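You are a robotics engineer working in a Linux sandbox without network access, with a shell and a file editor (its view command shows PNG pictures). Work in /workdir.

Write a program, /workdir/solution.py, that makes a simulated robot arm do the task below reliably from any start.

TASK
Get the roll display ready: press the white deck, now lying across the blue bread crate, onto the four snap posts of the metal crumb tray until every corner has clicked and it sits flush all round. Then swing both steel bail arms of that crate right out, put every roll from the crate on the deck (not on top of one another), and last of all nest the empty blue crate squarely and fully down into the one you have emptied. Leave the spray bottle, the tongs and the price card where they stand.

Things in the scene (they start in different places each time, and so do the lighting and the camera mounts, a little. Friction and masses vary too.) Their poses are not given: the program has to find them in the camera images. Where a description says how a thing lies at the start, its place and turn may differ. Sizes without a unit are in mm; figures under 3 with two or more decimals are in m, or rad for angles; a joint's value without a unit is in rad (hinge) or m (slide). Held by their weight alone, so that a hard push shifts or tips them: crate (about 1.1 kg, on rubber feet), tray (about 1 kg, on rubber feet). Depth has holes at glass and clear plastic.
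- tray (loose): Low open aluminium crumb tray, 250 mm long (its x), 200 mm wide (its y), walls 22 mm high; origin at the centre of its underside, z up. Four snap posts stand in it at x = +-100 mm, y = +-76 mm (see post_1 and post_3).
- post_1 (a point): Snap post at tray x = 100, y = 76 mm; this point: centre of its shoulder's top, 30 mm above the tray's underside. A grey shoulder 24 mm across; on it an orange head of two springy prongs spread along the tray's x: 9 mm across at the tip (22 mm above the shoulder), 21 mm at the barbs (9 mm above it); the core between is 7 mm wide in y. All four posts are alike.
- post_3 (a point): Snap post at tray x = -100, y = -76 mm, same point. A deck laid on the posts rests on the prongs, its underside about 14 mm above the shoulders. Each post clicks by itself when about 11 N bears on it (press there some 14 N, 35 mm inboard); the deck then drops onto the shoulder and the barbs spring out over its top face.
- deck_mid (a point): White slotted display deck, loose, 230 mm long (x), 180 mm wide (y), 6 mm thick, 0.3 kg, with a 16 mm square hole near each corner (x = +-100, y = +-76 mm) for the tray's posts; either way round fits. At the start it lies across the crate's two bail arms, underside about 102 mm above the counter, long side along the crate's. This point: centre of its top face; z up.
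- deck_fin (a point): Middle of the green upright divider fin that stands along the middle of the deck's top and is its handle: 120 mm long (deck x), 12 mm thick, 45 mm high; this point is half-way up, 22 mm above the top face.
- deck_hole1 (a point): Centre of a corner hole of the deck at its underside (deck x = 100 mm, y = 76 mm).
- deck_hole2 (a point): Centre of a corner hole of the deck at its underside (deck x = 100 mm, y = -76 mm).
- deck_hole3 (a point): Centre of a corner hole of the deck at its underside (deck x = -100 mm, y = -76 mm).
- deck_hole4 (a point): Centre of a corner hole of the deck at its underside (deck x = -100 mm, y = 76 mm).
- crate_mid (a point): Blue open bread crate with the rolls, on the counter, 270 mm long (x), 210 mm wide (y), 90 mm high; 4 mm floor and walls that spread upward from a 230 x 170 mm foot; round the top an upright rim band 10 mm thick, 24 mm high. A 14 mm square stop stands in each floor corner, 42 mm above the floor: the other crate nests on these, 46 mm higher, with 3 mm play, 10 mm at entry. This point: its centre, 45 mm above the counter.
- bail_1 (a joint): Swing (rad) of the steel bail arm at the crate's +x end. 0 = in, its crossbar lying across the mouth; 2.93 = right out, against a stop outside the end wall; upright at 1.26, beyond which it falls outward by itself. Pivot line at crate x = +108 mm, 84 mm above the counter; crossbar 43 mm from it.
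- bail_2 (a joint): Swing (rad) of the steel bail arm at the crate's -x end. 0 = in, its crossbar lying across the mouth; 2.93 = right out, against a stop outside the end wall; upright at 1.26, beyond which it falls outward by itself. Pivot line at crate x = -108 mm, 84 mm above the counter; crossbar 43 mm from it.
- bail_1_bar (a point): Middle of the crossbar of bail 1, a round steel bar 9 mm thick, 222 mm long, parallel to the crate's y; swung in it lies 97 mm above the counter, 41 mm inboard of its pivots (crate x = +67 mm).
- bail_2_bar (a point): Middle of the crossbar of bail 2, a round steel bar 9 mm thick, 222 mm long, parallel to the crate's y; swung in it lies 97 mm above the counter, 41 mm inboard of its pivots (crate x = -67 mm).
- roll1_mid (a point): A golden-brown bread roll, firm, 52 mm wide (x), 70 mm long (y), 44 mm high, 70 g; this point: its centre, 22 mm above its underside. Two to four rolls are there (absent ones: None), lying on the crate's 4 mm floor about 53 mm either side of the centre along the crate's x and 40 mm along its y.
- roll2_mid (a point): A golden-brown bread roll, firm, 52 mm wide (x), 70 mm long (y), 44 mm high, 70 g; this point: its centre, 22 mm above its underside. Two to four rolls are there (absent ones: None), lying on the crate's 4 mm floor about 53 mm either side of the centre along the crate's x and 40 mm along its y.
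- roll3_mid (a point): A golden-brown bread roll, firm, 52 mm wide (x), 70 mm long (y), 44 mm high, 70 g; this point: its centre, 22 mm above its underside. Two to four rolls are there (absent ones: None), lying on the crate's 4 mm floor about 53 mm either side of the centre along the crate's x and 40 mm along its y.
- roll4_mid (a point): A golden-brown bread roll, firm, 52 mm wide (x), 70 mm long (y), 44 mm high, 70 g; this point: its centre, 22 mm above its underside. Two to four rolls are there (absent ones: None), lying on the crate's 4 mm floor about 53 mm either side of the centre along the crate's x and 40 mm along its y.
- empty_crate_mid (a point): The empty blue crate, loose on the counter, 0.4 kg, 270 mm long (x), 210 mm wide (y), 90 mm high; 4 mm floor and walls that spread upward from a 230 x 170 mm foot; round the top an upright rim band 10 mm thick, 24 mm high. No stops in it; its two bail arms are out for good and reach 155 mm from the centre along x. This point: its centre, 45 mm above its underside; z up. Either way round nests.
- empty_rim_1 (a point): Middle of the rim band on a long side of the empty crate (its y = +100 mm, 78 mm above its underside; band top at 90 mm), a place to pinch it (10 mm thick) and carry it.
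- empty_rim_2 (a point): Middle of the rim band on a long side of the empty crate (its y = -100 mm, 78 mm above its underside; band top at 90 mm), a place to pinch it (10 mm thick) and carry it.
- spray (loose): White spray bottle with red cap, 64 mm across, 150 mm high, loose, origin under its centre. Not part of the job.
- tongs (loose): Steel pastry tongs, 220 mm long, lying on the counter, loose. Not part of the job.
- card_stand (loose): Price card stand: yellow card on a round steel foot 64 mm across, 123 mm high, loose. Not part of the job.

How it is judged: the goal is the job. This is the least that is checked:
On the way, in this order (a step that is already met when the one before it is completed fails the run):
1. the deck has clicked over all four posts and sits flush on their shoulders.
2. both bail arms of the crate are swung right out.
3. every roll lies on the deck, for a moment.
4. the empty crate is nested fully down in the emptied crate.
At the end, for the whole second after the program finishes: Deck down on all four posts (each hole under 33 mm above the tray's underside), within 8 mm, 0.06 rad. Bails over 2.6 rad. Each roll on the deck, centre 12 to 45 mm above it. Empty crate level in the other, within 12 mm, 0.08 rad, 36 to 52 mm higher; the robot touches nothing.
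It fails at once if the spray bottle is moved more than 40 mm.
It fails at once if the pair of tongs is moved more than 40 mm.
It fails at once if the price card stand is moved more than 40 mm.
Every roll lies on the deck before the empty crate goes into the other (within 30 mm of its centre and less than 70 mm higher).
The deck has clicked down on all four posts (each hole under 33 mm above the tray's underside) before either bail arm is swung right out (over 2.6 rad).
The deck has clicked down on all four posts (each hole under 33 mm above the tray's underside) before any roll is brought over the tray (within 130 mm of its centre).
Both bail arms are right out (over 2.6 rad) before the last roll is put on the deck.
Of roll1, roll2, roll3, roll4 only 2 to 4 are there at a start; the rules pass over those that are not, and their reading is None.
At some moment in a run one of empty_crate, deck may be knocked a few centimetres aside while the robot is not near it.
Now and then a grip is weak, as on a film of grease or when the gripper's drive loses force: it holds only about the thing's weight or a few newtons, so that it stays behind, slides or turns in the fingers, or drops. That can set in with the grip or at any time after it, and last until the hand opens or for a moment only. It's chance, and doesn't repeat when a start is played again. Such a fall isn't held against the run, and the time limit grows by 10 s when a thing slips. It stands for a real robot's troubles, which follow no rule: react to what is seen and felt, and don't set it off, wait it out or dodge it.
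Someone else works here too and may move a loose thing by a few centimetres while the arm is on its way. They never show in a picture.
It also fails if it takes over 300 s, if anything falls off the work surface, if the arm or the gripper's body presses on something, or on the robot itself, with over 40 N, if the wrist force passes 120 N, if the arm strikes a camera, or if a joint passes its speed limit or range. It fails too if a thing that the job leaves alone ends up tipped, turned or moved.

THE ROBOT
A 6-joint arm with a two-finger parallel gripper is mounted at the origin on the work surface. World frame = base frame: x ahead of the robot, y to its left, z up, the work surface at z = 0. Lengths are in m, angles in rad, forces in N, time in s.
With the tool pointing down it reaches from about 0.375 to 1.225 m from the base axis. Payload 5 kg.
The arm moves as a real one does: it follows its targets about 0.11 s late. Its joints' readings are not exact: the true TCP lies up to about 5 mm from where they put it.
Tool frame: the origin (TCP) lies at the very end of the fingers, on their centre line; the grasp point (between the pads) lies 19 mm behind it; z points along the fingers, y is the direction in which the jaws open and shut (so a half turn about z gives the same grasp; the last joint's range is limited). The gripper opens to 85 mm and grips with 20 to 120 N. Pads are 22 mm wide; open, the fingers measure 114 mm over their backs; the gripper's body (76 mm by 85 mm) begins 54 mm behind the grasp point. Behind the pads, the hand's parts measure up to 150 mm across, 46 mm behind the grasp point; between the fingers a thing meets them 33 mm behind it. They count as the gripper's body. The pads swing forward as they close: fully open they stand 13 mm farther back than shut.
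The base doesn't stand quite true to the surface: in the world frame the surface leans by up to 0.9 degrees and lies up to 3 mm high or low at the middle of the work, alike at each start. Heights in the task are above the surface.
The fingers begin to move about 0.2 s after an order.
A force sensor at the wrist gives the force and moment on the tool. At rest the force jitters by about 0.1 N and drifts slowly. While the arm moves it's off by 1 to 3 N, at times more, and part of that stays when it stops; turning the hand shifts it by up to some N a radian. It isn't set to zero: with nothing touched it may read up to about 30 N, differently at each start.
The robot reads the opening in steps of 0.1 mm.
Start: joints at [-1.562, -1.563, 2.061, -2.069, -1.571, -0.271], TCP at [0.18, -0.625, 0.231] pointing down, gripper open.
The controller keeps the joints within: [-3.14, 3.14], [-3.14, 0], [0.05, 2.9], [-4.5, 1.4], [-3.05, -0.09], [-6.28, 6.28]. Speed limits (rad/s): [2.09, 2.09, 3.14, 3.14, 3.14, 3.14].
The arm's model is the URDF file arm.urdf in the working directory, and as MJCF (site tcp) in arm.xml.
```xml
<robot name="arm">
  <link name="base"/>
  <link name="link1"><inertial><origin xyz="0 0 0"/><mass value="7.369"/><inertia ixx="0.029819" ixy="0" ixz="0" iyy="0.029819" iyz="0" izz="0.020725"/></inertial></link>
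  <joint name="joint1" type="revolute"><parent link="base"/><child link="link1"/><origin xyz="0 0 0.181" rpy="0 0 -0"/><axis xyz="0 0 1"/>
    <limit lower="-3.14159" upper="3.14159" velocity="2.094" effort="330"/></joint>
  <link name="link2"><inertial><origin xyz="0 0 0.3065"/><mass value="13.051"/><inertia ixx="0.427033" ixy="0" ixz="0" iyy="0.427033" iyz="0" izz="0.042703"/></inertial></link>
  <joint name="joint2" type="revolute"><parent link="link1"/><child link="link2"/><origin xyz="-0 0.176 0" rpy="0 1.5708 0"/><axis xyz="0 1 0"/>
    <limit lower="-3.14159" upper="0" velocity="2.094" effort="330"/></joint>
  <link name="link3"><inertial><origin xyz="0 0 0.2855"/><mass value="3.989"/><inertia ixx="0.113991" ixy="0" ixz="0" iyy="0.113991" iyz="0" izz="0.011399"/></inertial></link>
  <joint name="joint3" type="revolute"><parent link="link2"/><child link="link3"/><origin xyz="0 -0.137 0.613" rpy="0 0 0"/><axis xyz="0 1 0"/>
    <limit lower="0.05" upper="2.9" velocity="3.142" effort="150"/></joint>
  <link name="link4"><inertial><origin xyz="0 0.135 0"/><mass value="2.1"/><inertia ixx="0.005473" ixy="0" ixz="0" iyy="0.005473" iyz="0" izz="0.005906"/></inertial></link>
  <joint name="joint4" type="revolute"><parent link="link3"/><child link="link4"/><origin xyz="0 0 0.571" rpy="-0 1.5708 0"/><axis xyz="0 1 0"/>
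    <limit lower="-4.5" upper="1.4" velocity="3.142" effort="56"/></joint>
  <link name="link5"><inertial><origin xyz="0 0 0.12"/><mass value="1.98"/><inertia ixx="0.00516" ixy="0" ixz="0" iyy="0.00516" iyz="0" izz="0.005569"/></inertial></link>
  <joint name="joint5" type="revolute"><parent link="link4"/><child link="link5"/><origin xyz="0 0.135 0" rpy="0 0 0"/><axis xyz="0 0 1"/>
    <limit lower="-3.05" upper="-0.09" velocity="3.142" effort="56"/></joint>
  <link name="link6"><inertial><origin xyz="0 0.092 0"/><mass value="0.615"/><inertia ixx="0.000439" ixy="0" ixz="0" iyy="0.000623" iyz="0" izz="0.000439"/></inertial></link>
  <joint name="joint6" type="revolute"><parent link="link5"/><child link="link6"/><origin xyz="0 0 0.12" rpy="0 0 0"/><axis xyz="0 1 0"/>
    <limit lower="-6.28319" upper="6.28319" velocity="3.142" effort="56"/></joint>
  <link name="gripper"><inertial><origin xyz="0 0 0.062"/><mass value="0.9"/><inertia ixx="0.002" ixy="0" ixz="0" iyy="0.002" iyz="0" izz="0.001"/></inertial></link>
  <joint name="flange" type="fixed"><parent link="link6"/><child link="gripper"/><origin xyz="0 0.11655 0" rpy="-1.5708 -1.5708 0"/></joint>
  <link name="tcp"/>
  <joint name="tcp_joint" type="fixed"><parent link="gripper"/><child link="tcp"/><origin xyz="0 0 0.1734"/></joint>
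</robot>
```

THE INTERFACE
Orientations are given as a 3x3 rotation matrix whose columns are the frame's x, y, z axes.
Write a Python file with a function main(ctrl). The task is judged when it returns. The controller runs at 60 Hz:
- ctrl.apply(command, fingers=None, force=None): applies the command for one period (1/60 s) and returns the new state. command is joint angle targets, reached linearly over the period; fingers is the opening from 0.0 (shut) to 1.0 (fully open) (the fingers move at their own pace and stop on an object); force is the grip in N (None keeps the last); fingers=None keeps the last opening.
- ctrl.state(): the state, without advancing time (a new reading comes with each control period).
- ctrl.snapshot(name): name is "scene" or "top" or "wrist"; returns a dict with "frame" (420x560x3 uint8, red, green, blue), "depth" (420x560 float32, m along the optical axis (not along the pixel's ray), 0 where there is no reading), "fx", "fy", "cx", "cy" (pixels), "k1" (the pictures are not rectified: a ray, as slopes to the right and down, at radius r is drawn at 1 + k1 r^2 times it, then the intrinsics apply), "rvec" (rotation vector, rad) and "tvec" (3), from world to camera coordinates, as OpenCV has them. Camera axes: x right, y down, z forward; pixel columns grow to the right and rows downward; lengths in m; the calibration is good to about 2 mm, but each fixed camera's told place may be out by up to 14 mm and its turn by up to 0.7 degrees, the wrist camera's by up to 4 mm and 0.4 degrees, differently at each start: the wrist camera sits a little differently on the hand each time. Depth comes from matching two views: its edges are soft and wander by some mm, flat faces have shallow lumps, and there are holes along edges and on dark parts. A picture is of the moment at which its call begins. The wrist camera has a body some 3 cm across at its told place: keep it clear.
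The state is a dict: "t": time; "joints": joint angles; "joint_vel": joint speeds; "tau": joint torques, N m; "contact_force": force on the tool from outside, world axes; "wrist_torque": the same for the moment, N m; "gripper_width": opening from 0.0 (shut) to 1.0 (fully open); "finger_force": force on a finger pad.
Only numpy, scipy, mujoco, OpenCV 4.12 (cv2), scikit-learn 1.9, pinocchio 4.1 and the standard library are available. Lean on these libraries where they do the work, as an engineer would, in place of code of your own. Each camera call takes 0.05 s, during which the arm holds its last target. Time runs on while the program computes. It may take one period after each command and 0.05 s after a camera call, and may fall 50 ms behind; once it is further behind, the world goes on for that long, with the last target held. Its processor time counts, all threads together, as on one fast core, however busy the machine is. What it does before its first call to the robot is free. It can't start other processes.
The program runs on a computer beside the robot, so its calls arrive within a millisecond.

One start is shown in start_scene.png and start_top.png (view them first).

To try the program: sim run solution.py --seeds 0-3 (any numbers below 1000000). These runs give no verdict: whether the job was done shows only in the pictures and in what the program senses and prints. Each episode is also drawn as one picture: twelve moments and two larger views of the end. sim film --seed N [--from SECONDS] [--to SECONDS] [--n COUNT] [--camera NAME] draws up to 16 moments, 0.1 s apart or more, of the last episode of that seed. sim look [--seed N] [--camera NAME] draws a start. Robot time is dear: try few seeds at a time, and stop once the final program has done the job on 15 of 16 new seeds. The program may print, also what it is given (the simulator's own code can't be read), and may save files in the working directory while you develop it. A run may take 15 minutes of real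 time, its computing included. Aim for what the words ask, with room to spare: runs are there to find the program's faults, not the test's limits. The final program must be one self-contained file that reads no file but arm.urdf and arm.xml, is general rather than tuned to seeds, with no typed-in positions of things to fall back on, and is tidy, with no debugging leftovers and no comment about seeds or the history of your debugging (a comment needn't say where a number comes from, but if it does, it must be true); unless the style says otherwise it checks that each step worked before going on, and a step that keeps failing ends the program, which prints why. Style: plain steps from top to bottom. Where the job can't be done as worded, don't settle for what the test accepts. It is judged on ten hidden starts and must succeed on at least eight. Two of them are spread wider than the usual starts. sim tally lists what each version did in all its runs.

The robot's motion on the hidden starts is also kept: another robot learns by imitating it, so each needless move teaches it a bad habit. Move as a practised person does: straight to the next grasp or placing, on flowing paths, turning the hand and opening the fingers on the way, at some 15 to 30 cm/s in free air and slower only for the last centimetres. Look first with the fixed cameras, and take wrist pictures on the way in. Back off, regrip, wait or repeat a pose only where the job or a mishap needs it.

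View /workdir/start_scene.png

View /workdir/start_top.png

```bash
cd /workdir; ls -la; cat arm.xml; sim --help; nproc; which python python3; python3 -c "import matplotlib; print(matplotlib.__version__)"
```

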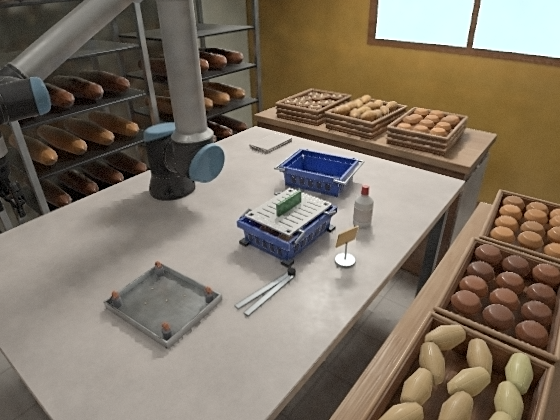

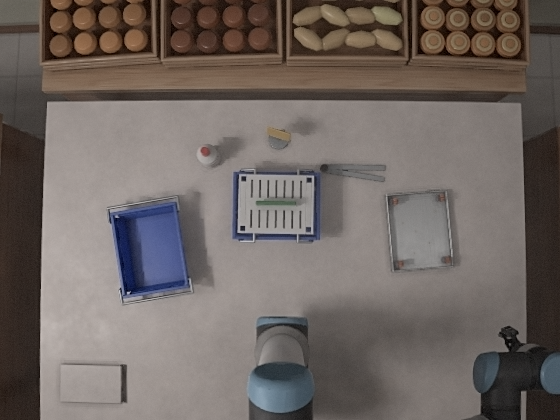

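```text
total 676
drwxr-xr-x  3 agent agent   4096 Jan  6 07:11 .
drwxr-xr-x 23 root  root    4096 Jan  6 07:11 ..
-rw-r--r--  1 agent agent   2861 Jan  1  1970 arm.urdf
-rw-r--r--  1 agent agent   1916 Jan  1  1970 arm.xml
drwxr-xr-x  2 agent agent   4096 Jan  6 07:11 pics
-rw-r--r--  1 agent agent 368999 Jan  1  1970 start_scene.png
-rw-r--r--  1 agent agent 297235 Jan  1  1970 start_top.png
<mujoco model="arm">
  <compiler angle="radian" eulerseq="XYZ"/>
  <worldbody>
    <body name="link1" pos="0 0 0.181" euler="0 0 -0">
      <joint name="joint1" axis="0 0 1" range="-3.14159 3.14159" armature="7.38"/>
      <inertial pos="0 0 0" mass="7.369" fullinertia="0.029819 0.029819 0.020725 0 0 0"/>
      <body name="link2" pos="-0 0.176 0" euler="0 1.5708 0">
        <joint name="joint2" axis="0 1 0" range="-3.14159 0" armature="7.38"/>
        <inertial pos="0 0 0.3065" mass="13.051" fullinertia="0.427033 0.427033 0.042703 0 0 0"/>
        <body name="link3" pos="0 -0.137 0.613" euler="0 0 0">
          <joint name="joint3" axis="0 1 0" range="0.05 2.9" armature="2.77"/>
          <inertial pos="0 0 0.2855" mass="3.989" fullinertia="0.113991 0.113991 0.011399 0 0 0"/>
          <body name="link4" pos="0 0 0.571" euler="-0 1.5708 0">
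            <joint name="joint4" axis="0 1 0" range="-4.5 1.4" armature="0.847"/>
            <inertial pos="0 0.135 0" mass="2.1" fullinertia="0.005473 0.005473 0.005906 0 0 0"/>
            <body name="link5" pos="0 0.135 0" euler="0 0 0">
              <joint name="joint5" axis="0 0 1" range="-3.05 -0.09" armature="0.839"/>
              <inertial pos="0 0 0.12" mass="1.98" fullinertia="0.00516 0.00516 0.005569 0 0 0"/>
              <body name="link6" pos="0 0 0.12" euler="0 0 0">
                <joint name="joint6" axis="0 1 0" range="-6.28319 6.28319" armature="0.833"/>
                <inertial pos="0 0.092 0" mass="0.615" fullinertia="0.000439 0.000623 0.000439 0 0 0"/>
                <body name="gripper" pos="0 0.11655 0" euler="-1.5708 -1.5708 0">
                  <inertial pos="0 0 0.062" mass="0.9" diaginertia="0.002 0.002 0.001"/>
                  <site name="tcp" pos="0 0 0.1734"/>
                </body>
              </body>
            </body>
          </body>
        </body>
      </body>
    </body>
  </worldbody>
</mujoco>usage: sim [-h] {run,look,film,tally} ...

positional arguments:
  {run,look,film,tally}

options:
  -h, --help            show this help message and exit
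4
/bin/python
/bin/python3
Traceback (most recent call last):
  File "<string>", line 1, in <module>
    import matplotlib; print(matplotlib.__version__)
    ^^^^^^^^^^^^^^^^^
ModuleNotFoundError: No module named 'matplotlib'
```

```bash
cd /workdir; for c in run look film tally; do sim $c --help; done; ls pics; sim tally; for s in 1 2 3 4 5 6; do sim look --seed $s --camera top; done
```

```text
usage: sim run [-h] [--seeds SEEDS] [--film] program

positional arguments:
  program

options:
  -h, --help     show this help message and exit
  --seeds SEEDS
  --film
usage: sim look [-h] [--seed SEED] [--camera CAMERA]

options:
  -h, --help       show this help message and exit
  --seed SEED
  --camera CAMERA
usage: sim film [-h] [--seed SEED] [--from START] [--to STOP] [--n N]
                [--camera CAMERA]

options:
  -h, --help       show this help message and exit
  --seed SEED
  --from START
  --to STOP
  --n N
  --camera CAMERA
usage: sim tally [-h] [program]

positional arguments:
  program

options:
  -h, --help  show this help message and exit
no runs yet
picture: /workdir/pics/look_1.png
picture: /workdir/pics/look_2.png
picture: /workdir/pics/look_3.png
picture: /workdir/pics/look_4.png
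picture: /workdir/pics/look_5.png
picture: /workdir/pics/look_6.png
```

```bash
cd /workdir; python -c "
import cv2,numpy as np
ims=[cv2.imread(f'pics/look_{i}.png') for i in range(1,7)]
print(ims[0].shape)
cv2.imwrite('m.png',np.vstack([np.hstack(ims[:3]),np.hstack(ims[3:])]))"
```

View /workdir/m.png

```text
(420, 560, 3)
```

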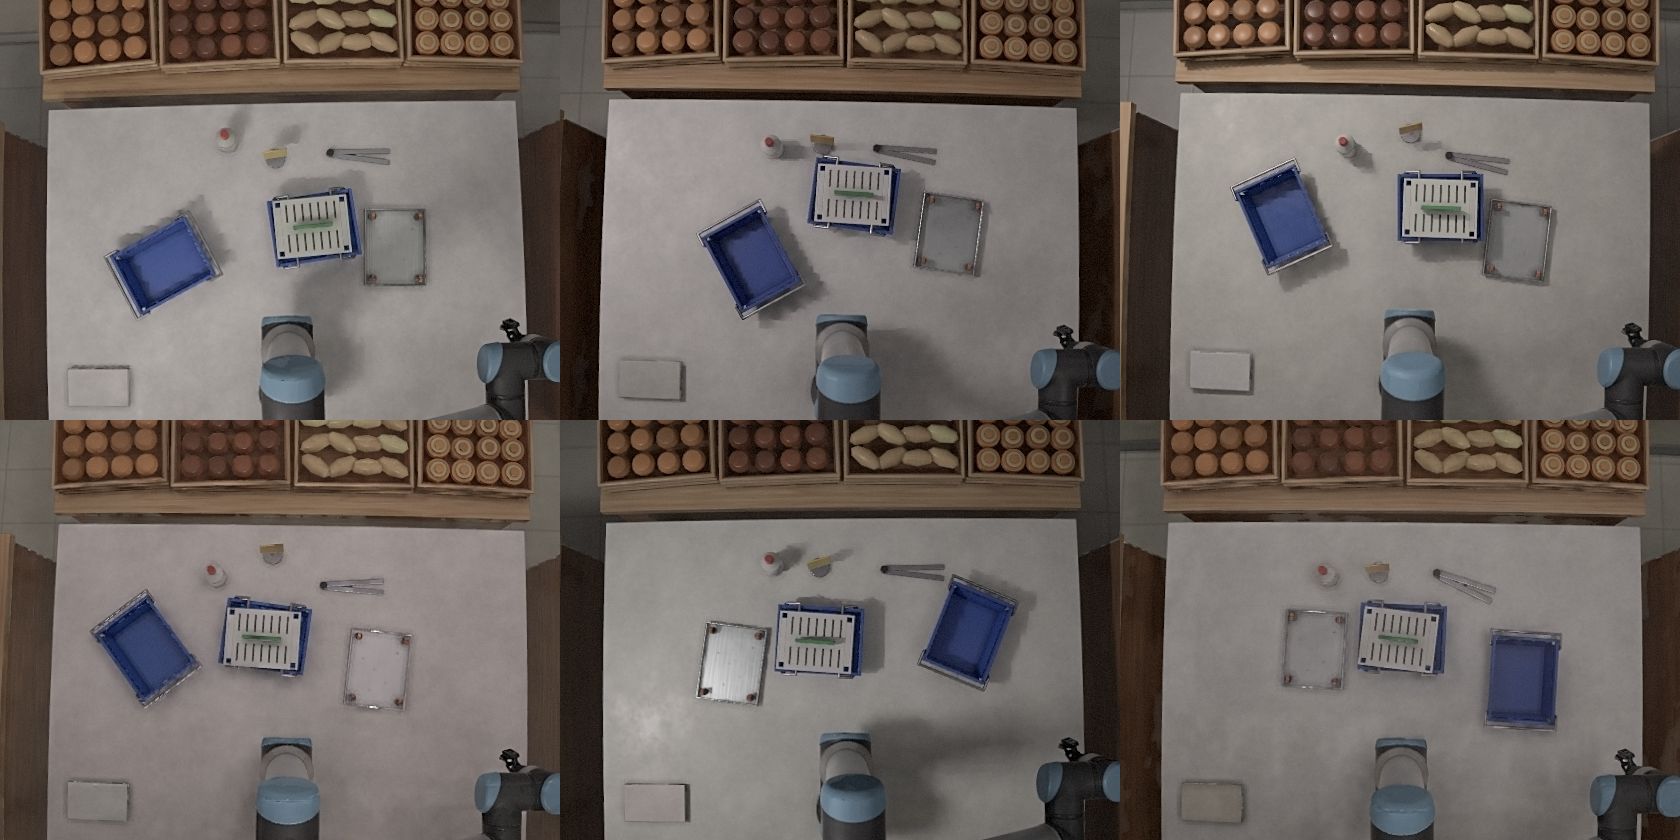

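```bash
mkdir -p /workdir/d; cd /workdir; cat > ex0.py <<'E'
import numpy as np, mujoco, cv2, pickle, os, time
from scipy.spatial.transform import Rotation as Rot
M=mujoco.MjModel.from_xml_path('arm.xml'); D=mujoco.MjData(M)
def fk(q):
    D.qpos[:]=q; mujoco.mj_kinematics(M,D); return D.site_xpos[0].copy(), D.site_xmat[0].reshape(3,3).copy()
def ik(p,R,q):
    q=np.array(q); J=np.zeros((6,6))
    for _ in range(30):
        pp,RR=fk(q); e=np.r_[p-pp,cv2.Rodrigues(R@RR.T)[0].ravel()]
        if np.abs(e).max()<1e-6: break
        mujoco.mj_comPos(M,D); mujoco.mj_jacSite(M,D,J[:3],J[3:],0); q+=np.linalg.solve(J,e)
    return q
def down(y): 
    c,s=np.cos(y),np.sin(y); return np.array([[c,s,0],[s,-c,0],[0,0,-1]])
def main(ctrl):
    out=[]
    def snap(n):
        s=ctrl.snapshot(n); st=ctrl.state(); s['st']=st; s['name']=n; s['fk']=fk(st['joints']); out.append(s); return s
    for n in ('top','scene','wrist'):
        s=snap(n); R=cv2.Rodrigues(np.array(s['rvec']))[0]; c=-R.T@np.ravel(s['tvec'])
        print(n,{k:s[k] for k in('fx','fy','cx','cy','k1')},c.round(3),R.round(3))
    p,Rt=s['fk']; print(p,Rt.round(3),'cam in tool',Rt.T@(c-p),(Rt.T@R.T).round(4)); print(ctrl.state())
    q=np.array(ctrl.state()['joints']); y0=np.arctan2(Rt[1,0],Rt[0,0]); cur=np.r_[p,y0]
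    for tgt in ([.55,-.38,.3,y0+.8],[.58,-.3,.22,y0+1.57],[.6,0,.3,y0+1.57],[.58,.35,.3,y0+1.57]):
        tgt=np.array(tgt)
        for i in range(120):
            u=(i+1)/120; u=u**3*(10-15*u+6*u*u); x=cur+(tgt-cur)*u
            q=ik(x[:3],down(x[3]),q); ctrl.apply(q)
        cur=tgt
        for i in range(20): ctrl.apply(q)
        s=snap('wrist'); R=cv2.Rodrigues(np.array(s['rvec']))[0]; c=-R.T@np.ravel(s['tvec']);p,Rt=s['fk']
        print(q.round(2),'cam in tool',Rt.T@(c-p),s['st']['contact_force'],p-cur[:3])
    n=len([f for f in os.listdir('d') if f.startswith('ex0')])
    pickle.dump(out,open(f'd/ex0_{n}.pkl','wb'))
E
sim run ex0.py --seeds 0; ls d pics
```

```text
seed 0: ran (10.98 s)
  peaks (forces smoothed over 0.04 s; joint_speed as a share of its limit): {'wrist_N': 0.97, 'joint_speed': 0.32}
  printed:
    top {'fx': 553.7691164986429, 'fy': 553.7691164986429, 'cx': 283.64519415186436, 'cy': 209.3220607433144, 'k1': -0.10572277632494029} [0.459 0.003 1.795] [[-0.013 -1.     0.002]
     [-0.997  0.013 -0.074]
     [ 0.074 -0.003 -0.997]]
    scene {'fx': 392.90685463437023, 'fy': 392.90685463437023, 'cx': 279.57381058134774, 'cy': 208.26831657478965, 'k1': -0.06865988437557344} [ 1.256 -0.842  0.779] [[ 0.775  0.632  0.012]
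     [ 0.338 -0.399 -0.852]
     [-0.534  0.664 -0.523]]
    wrist {'fx': 326.0621620417741, 'fy': 326.0621620417741, 'cx': 279.36413297139535, 'cy': 202.50818060794876, 'k1': 0.025322596091416513} [ 0.196 -0.698  0.375] [[-0.961 -0.276 -0.001]
     [-0.264  0.918  0.297]
     [-0.081  0.286 -0.955]]
    [ 0.17949507 -0.6247459   0.23134022] [[ 0.276 -0.961 -0.   ]
     [-0.961 -0.276 -0.   ]
     [ 0.     0.    -1.   ]] cam in tool [ 0.0747228   0.00427169 -0.14323465] [[-2.000e-04 -9.548e-01 -2.973e-01]
     [ 1.000e+00  2.000e-04 -1.400e-03]
     [ 1.400e-03 -2.973e-01  9.548e-01]]
    {'t': 0.15, 'joints': array([-1.56200574, -1.56329327,  2.06119873, -2.068802  , -1.57080689,
           -0.27099637]), 'joint_vel': array([-5.18443955e-04,  3.69500947e-03,  2.86864329e-03,  7.88445164e-05,
           -6.65624493e-04,  1.42045185e-03]), 'tau': array([-5.23955991e-01, -4.24037487e+01, -4.14931492e+01, -4.14279052e+00,
           -2.96960939e-02, -5.69782554e-03]), 'contact_force': array([  5.94026295,  11.32657904, -18.96587198]), 'wrist_torque': array([ 0.3864986 , -0.03314611,  0.11060535]), 'finger_force': 0.0, 'gripper_width': 0.9998477751756438}
    [-0.87 -1.58  1.95 -1.94 -1.57 -0.38] cam in tool [ 0.07472137  0.00427136 -0.14322989] [  4.6036704   11.41743403 -19.22840867] [ 2.12593155e-06 -3.26515439e-06 -1.44514052e-07]
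    [-0.75 -1.55  2.07 -2.09 -1.57 -1.03] cam in tool [ 0.07472612  0.00428088 -0.14323777] [  4.69378684  10.65575756 -18.80693505] [-4.03615872e-06  3.16673905e-06 -6.18133940e-06]
    [-0.29 -1.7   2.06 -1.93 -1.57 -0.57] cam in tool [ 0.07472451  0.00427772 -0.14323044] [  4.57391954  10.76582501 -19.07683544] [-2.45594735e-08  2.60309343e-06  1.02786011e-06]
    [ 0.28 -1.57  1.93 -1.94 -1.57  0.  ] cam in tool [ 0.07472381  0.00427641 -0.14322857] [  4.93476663  10.59181624 -19.14287424] [-2.48437324e-07  1.79834011e-06  4.81624182e-07]
seed 0 drawn, picture: /workdir/pics/film_1_0.png
1 run
d:
ex0_0.pkl

pics:
film_1_0.png
look_1.png
look_2.png
look_3.png
look_4.png
look_5.png
look_6.png
```

```bash
cd /workdir; python -c "
import cv2,numpy as np,pickle
o=pickle.load(open('d/ex0_0.pkl','rb'))
r=[]
for s in o[3:]+o[:1]:
    d=s['depth']; lo,hi=np.percentile(d[d>0],[1,99]); 
    if s['name']=='top': lo,hi=1.6,1.85
    c=cv2.applyColorMap(np.clip((d-lo)/(hi-lo)*255,0,255).astype('u1'),cv2.COLORMAP_TURBO); c[d==0]=0
    r.append(np.hstack([s['frame'][...,::-1],c]))
cv2.imwrite('m.png',np.vstack(r[:3]));cv2.imwrite('m2.png',np.vstack(r[3:]))"
```

View /workdir/m.png

View /workdir/m2.png

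View /workdir/pics/film_1_0.png

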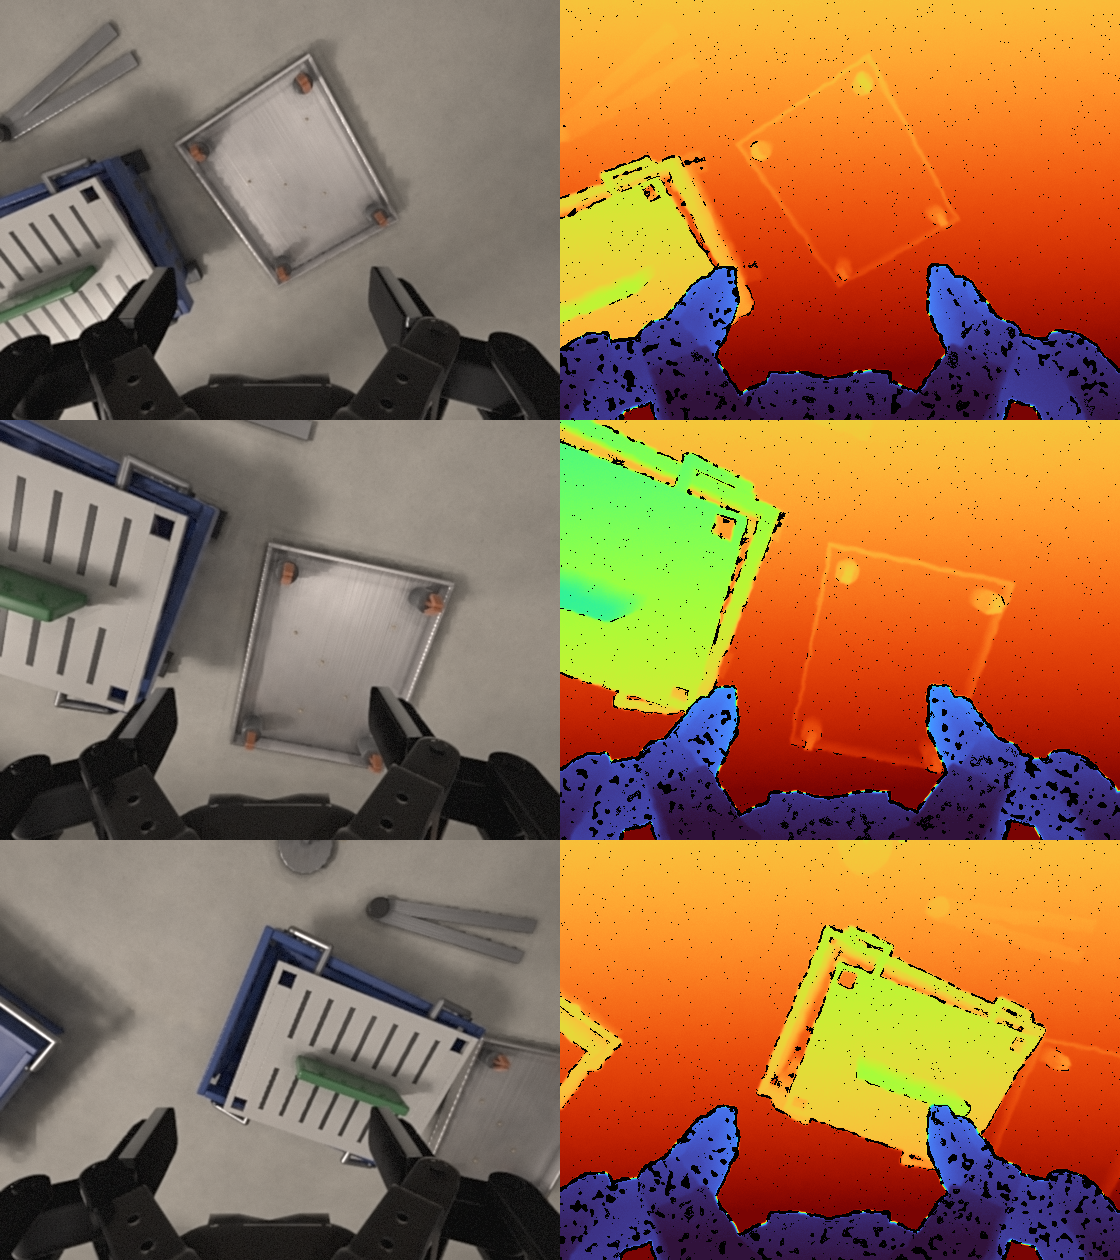

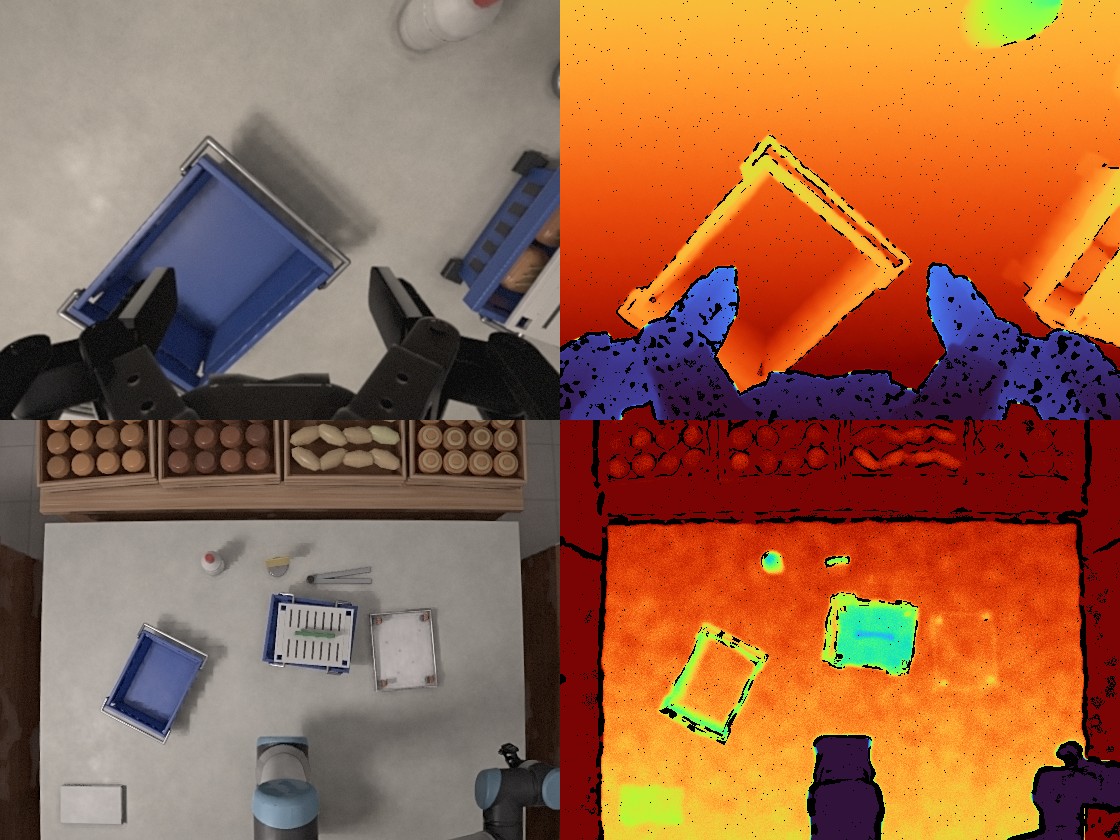

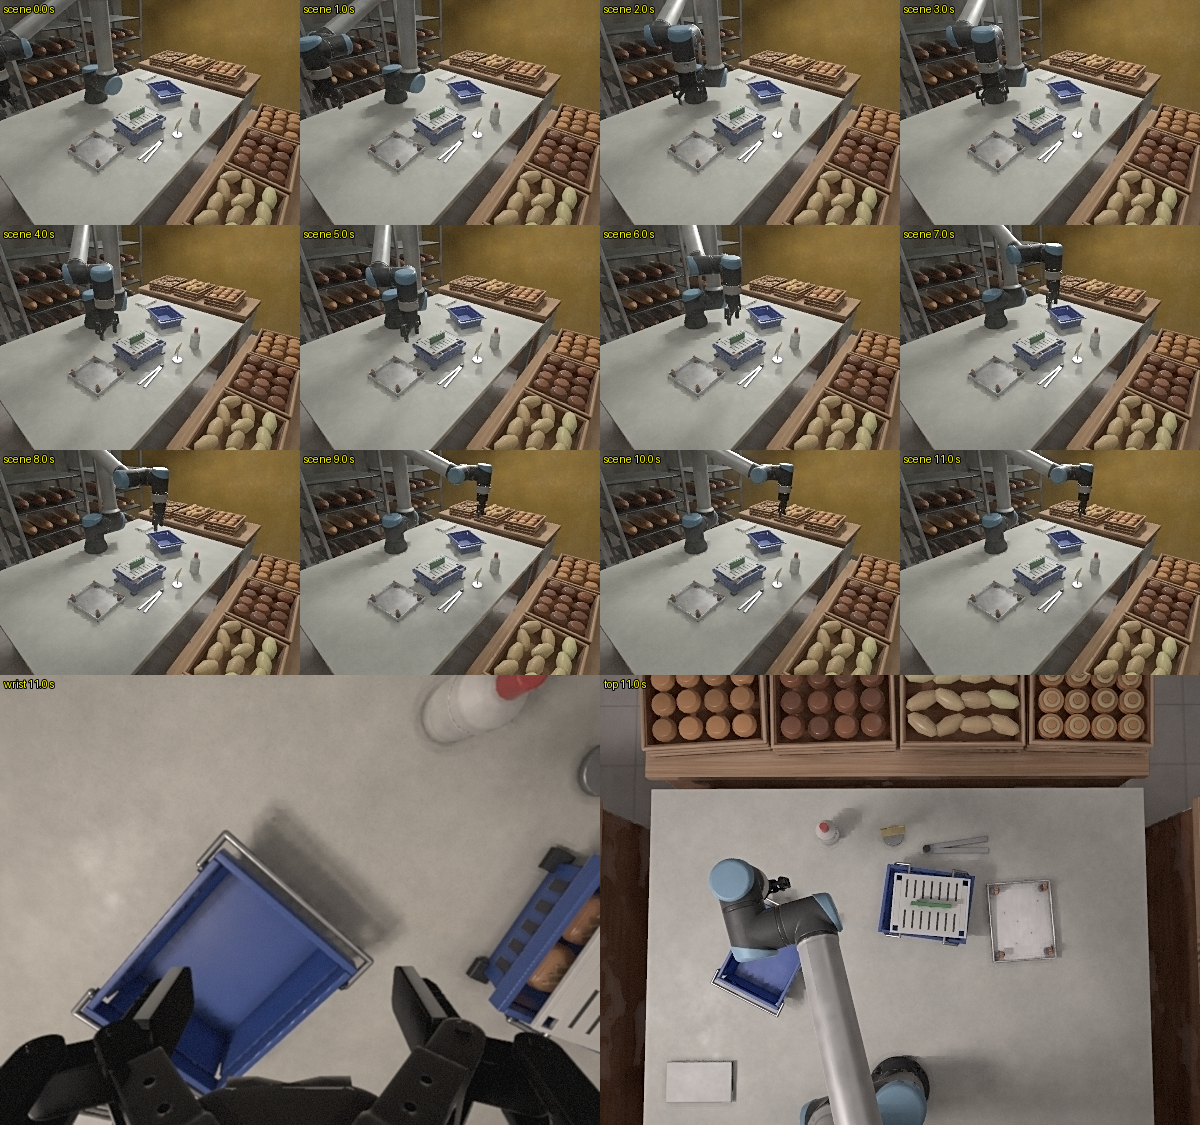

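```bash
cd /workdir; cat > an.py <<'E'
import cv2,numpy as np,pickle
def cloud(s):
    K=np.array([[s['fx'],0,s['cx']],[0,s['fy'],s['cy']],[0,0,1]]);u,v=np.meshgrid(np.arange(560.),np.arange(420.))
    n=cv2.undistortPoints(np.stack([u,v],-1).reshape(-1,1,2),K,np.array([s['k1'],0,0,0])).reshape(420,560,2)
    R=cv2.Rodrigues(np.array(s['rvec']))[0];c=-R.T@np.ravel(s['tvec'])
    return (np.dstack([n,np.ones((420,560))])*s['depth'][...,None])@R+c
def ortho(s,c,yaw,z,half=.17,res=.0005):
    K=np.array([[s['fx'],0,s['cx']],[0,s['fy'],s['cy']],[0,0,1]])
    g=np.arange(-half,half,res);X,Y=np.meshgrid(g,-g)
    P=np.stack([c[0]+X*np.cos(yaw)-Y*np.sin(yaw),c[1]+X*np.sin(yaw)+Y*np.cos(yaw),X*0+z],-1)
    uv=cv2.projectPoints(P.reshape(-1,3),np.array(s['rvec']),np.array(s['tvec']),K,np.array([s['k1'],0,0,0]))[0].reshape(*X.shape,2).astype('f4')
    return cv2.remap(s['frame'][...,::-1].copy(),uv,None,cv2.INTER_CUBIC)
if __name__=='__main__':
  o=pickle.load(open('d/ex0_0.pkl','rb'))
  for s in o:
    P=cloud(s);m=(s['depth']>0)&(abs(P[...,2])<.03)&(P[...,0]>.2)&(P[...,0]<.95)&(abs(P[...,1])<.7)
    p=P[m];A=np.c_[p[:,0]-.6,p[:,1],np.ones(len(p))];w=np.ones(len(p),bool)
    for t in(.01,.006,.004,.004):
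        c=np.linalg.lstsq(A[w],p[w,2],rcond=None)[0];r=p[:,2]-A@c;w=abs(r)<t
    print(s['name'],c.round(4),r[w].std().round(5),w.mean())
  s=o[5];P=cloud(s);hsv=cv2.cvtColor(s['frame'],cv2.COLOR_RGB2HSV)
  g=(hsv[...,0]>40)&(hsv[...,0]<85)&(hsv[...,1]>70)&(s['depth']>.2);p=P[g];print(np.percentile(p[:,2],[5,50,75,95]))
  r=cv2.minAreaRect(p[p[:,2]>.14][:,:2].astype('f4'));print(r)
  print(P[230,350],P[150,320])
  a=ortho(s,r[0],np.radians(r[2]),P[230,350,2])
  b=cv2.resize(o[4]['frame'][100:380,200:480,::-1],(680,680),interpolation=cv2.INTER_CUBIC)
  cv2.imwrite('m.png',np.hstack([a,b]))
  p,R=s['fk'];T=(P-p)@R;m=(s['depth']>0)&(s['depth']<.17);T=T[m]
  for z in np.arange(0,-.11,-.008):
    k=(T[:,2]<z)&(T[:,2]>z-.008)
    if k.sum()>5: print(round(z,3),np.percentile(T[k,0],[1,99]).round(4),np.percentile(T[k,1],[1,99]).round(4))
E
python an.py
```

View /workdir/m.png

```text
top [ 0.0105  0.001  -0.0011] 0.00224 0.48855288495827687
scene [0.0062 0.0059 0.0169] 0.00197 0.802800954554164
wrist [0.0262 0.0103 0.0114] 0.00123 0.9487846324344292
wrist [0.0144 0.0093 0.0043] 0.00145 0.8588744302794108
wrist [0.0056 0.0068 0.0026] 0.00163 0.8782600662317543
wrist [ 0.0054  0.0028 -0.0001] 0.00138 0.9154284933565597
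wrist [ 0.0042  0.0041 -0.0027] 0.00125 0.9299606160545612
[0.14738196 0.15041754 0.15118024 0.15204233]
((0.5560964941978455, -0.09275881946086884), (0.11247219890356064, 0.013917623087763786), 87.14215087890625)
[ 0.56298051 -0.09601267  0.10651403] [ 0.63824192 -0.03619116  0.10881907]
0.0 [-0.0449 -0.0004] [-0.0827  0.0726]
-0.008 [-0.0639  0.0052] [-0.0753  0.0908]
-0.016 [-0.0337  0.0083] [-0.0672  0.0681]
-0.024 [-0.028   0.0085] [-0.07    0.0618]
-0.032 [-0.0435  0.0087] [-0.0744  0.0762]
-0.04 [-0.0367  0.0085] [-0.0715  0.0753]
-0.048 [-0.0289  0.0089] [-0.0736  0.0775]
-0.056 [-0.0209  0.011 ] [-0.0723  0.0731]
-0.064 [-0.0126  0.0109] [-0.0691  0.0726]
-0.072 [-0.0101  0.0147] [-0.0677  0.0726]
-0.08 [0.0031 0.0151] [-0.0597  0.0679]
-0.088 [0.0079 0.0169] [-0.0319  0.0359]
```

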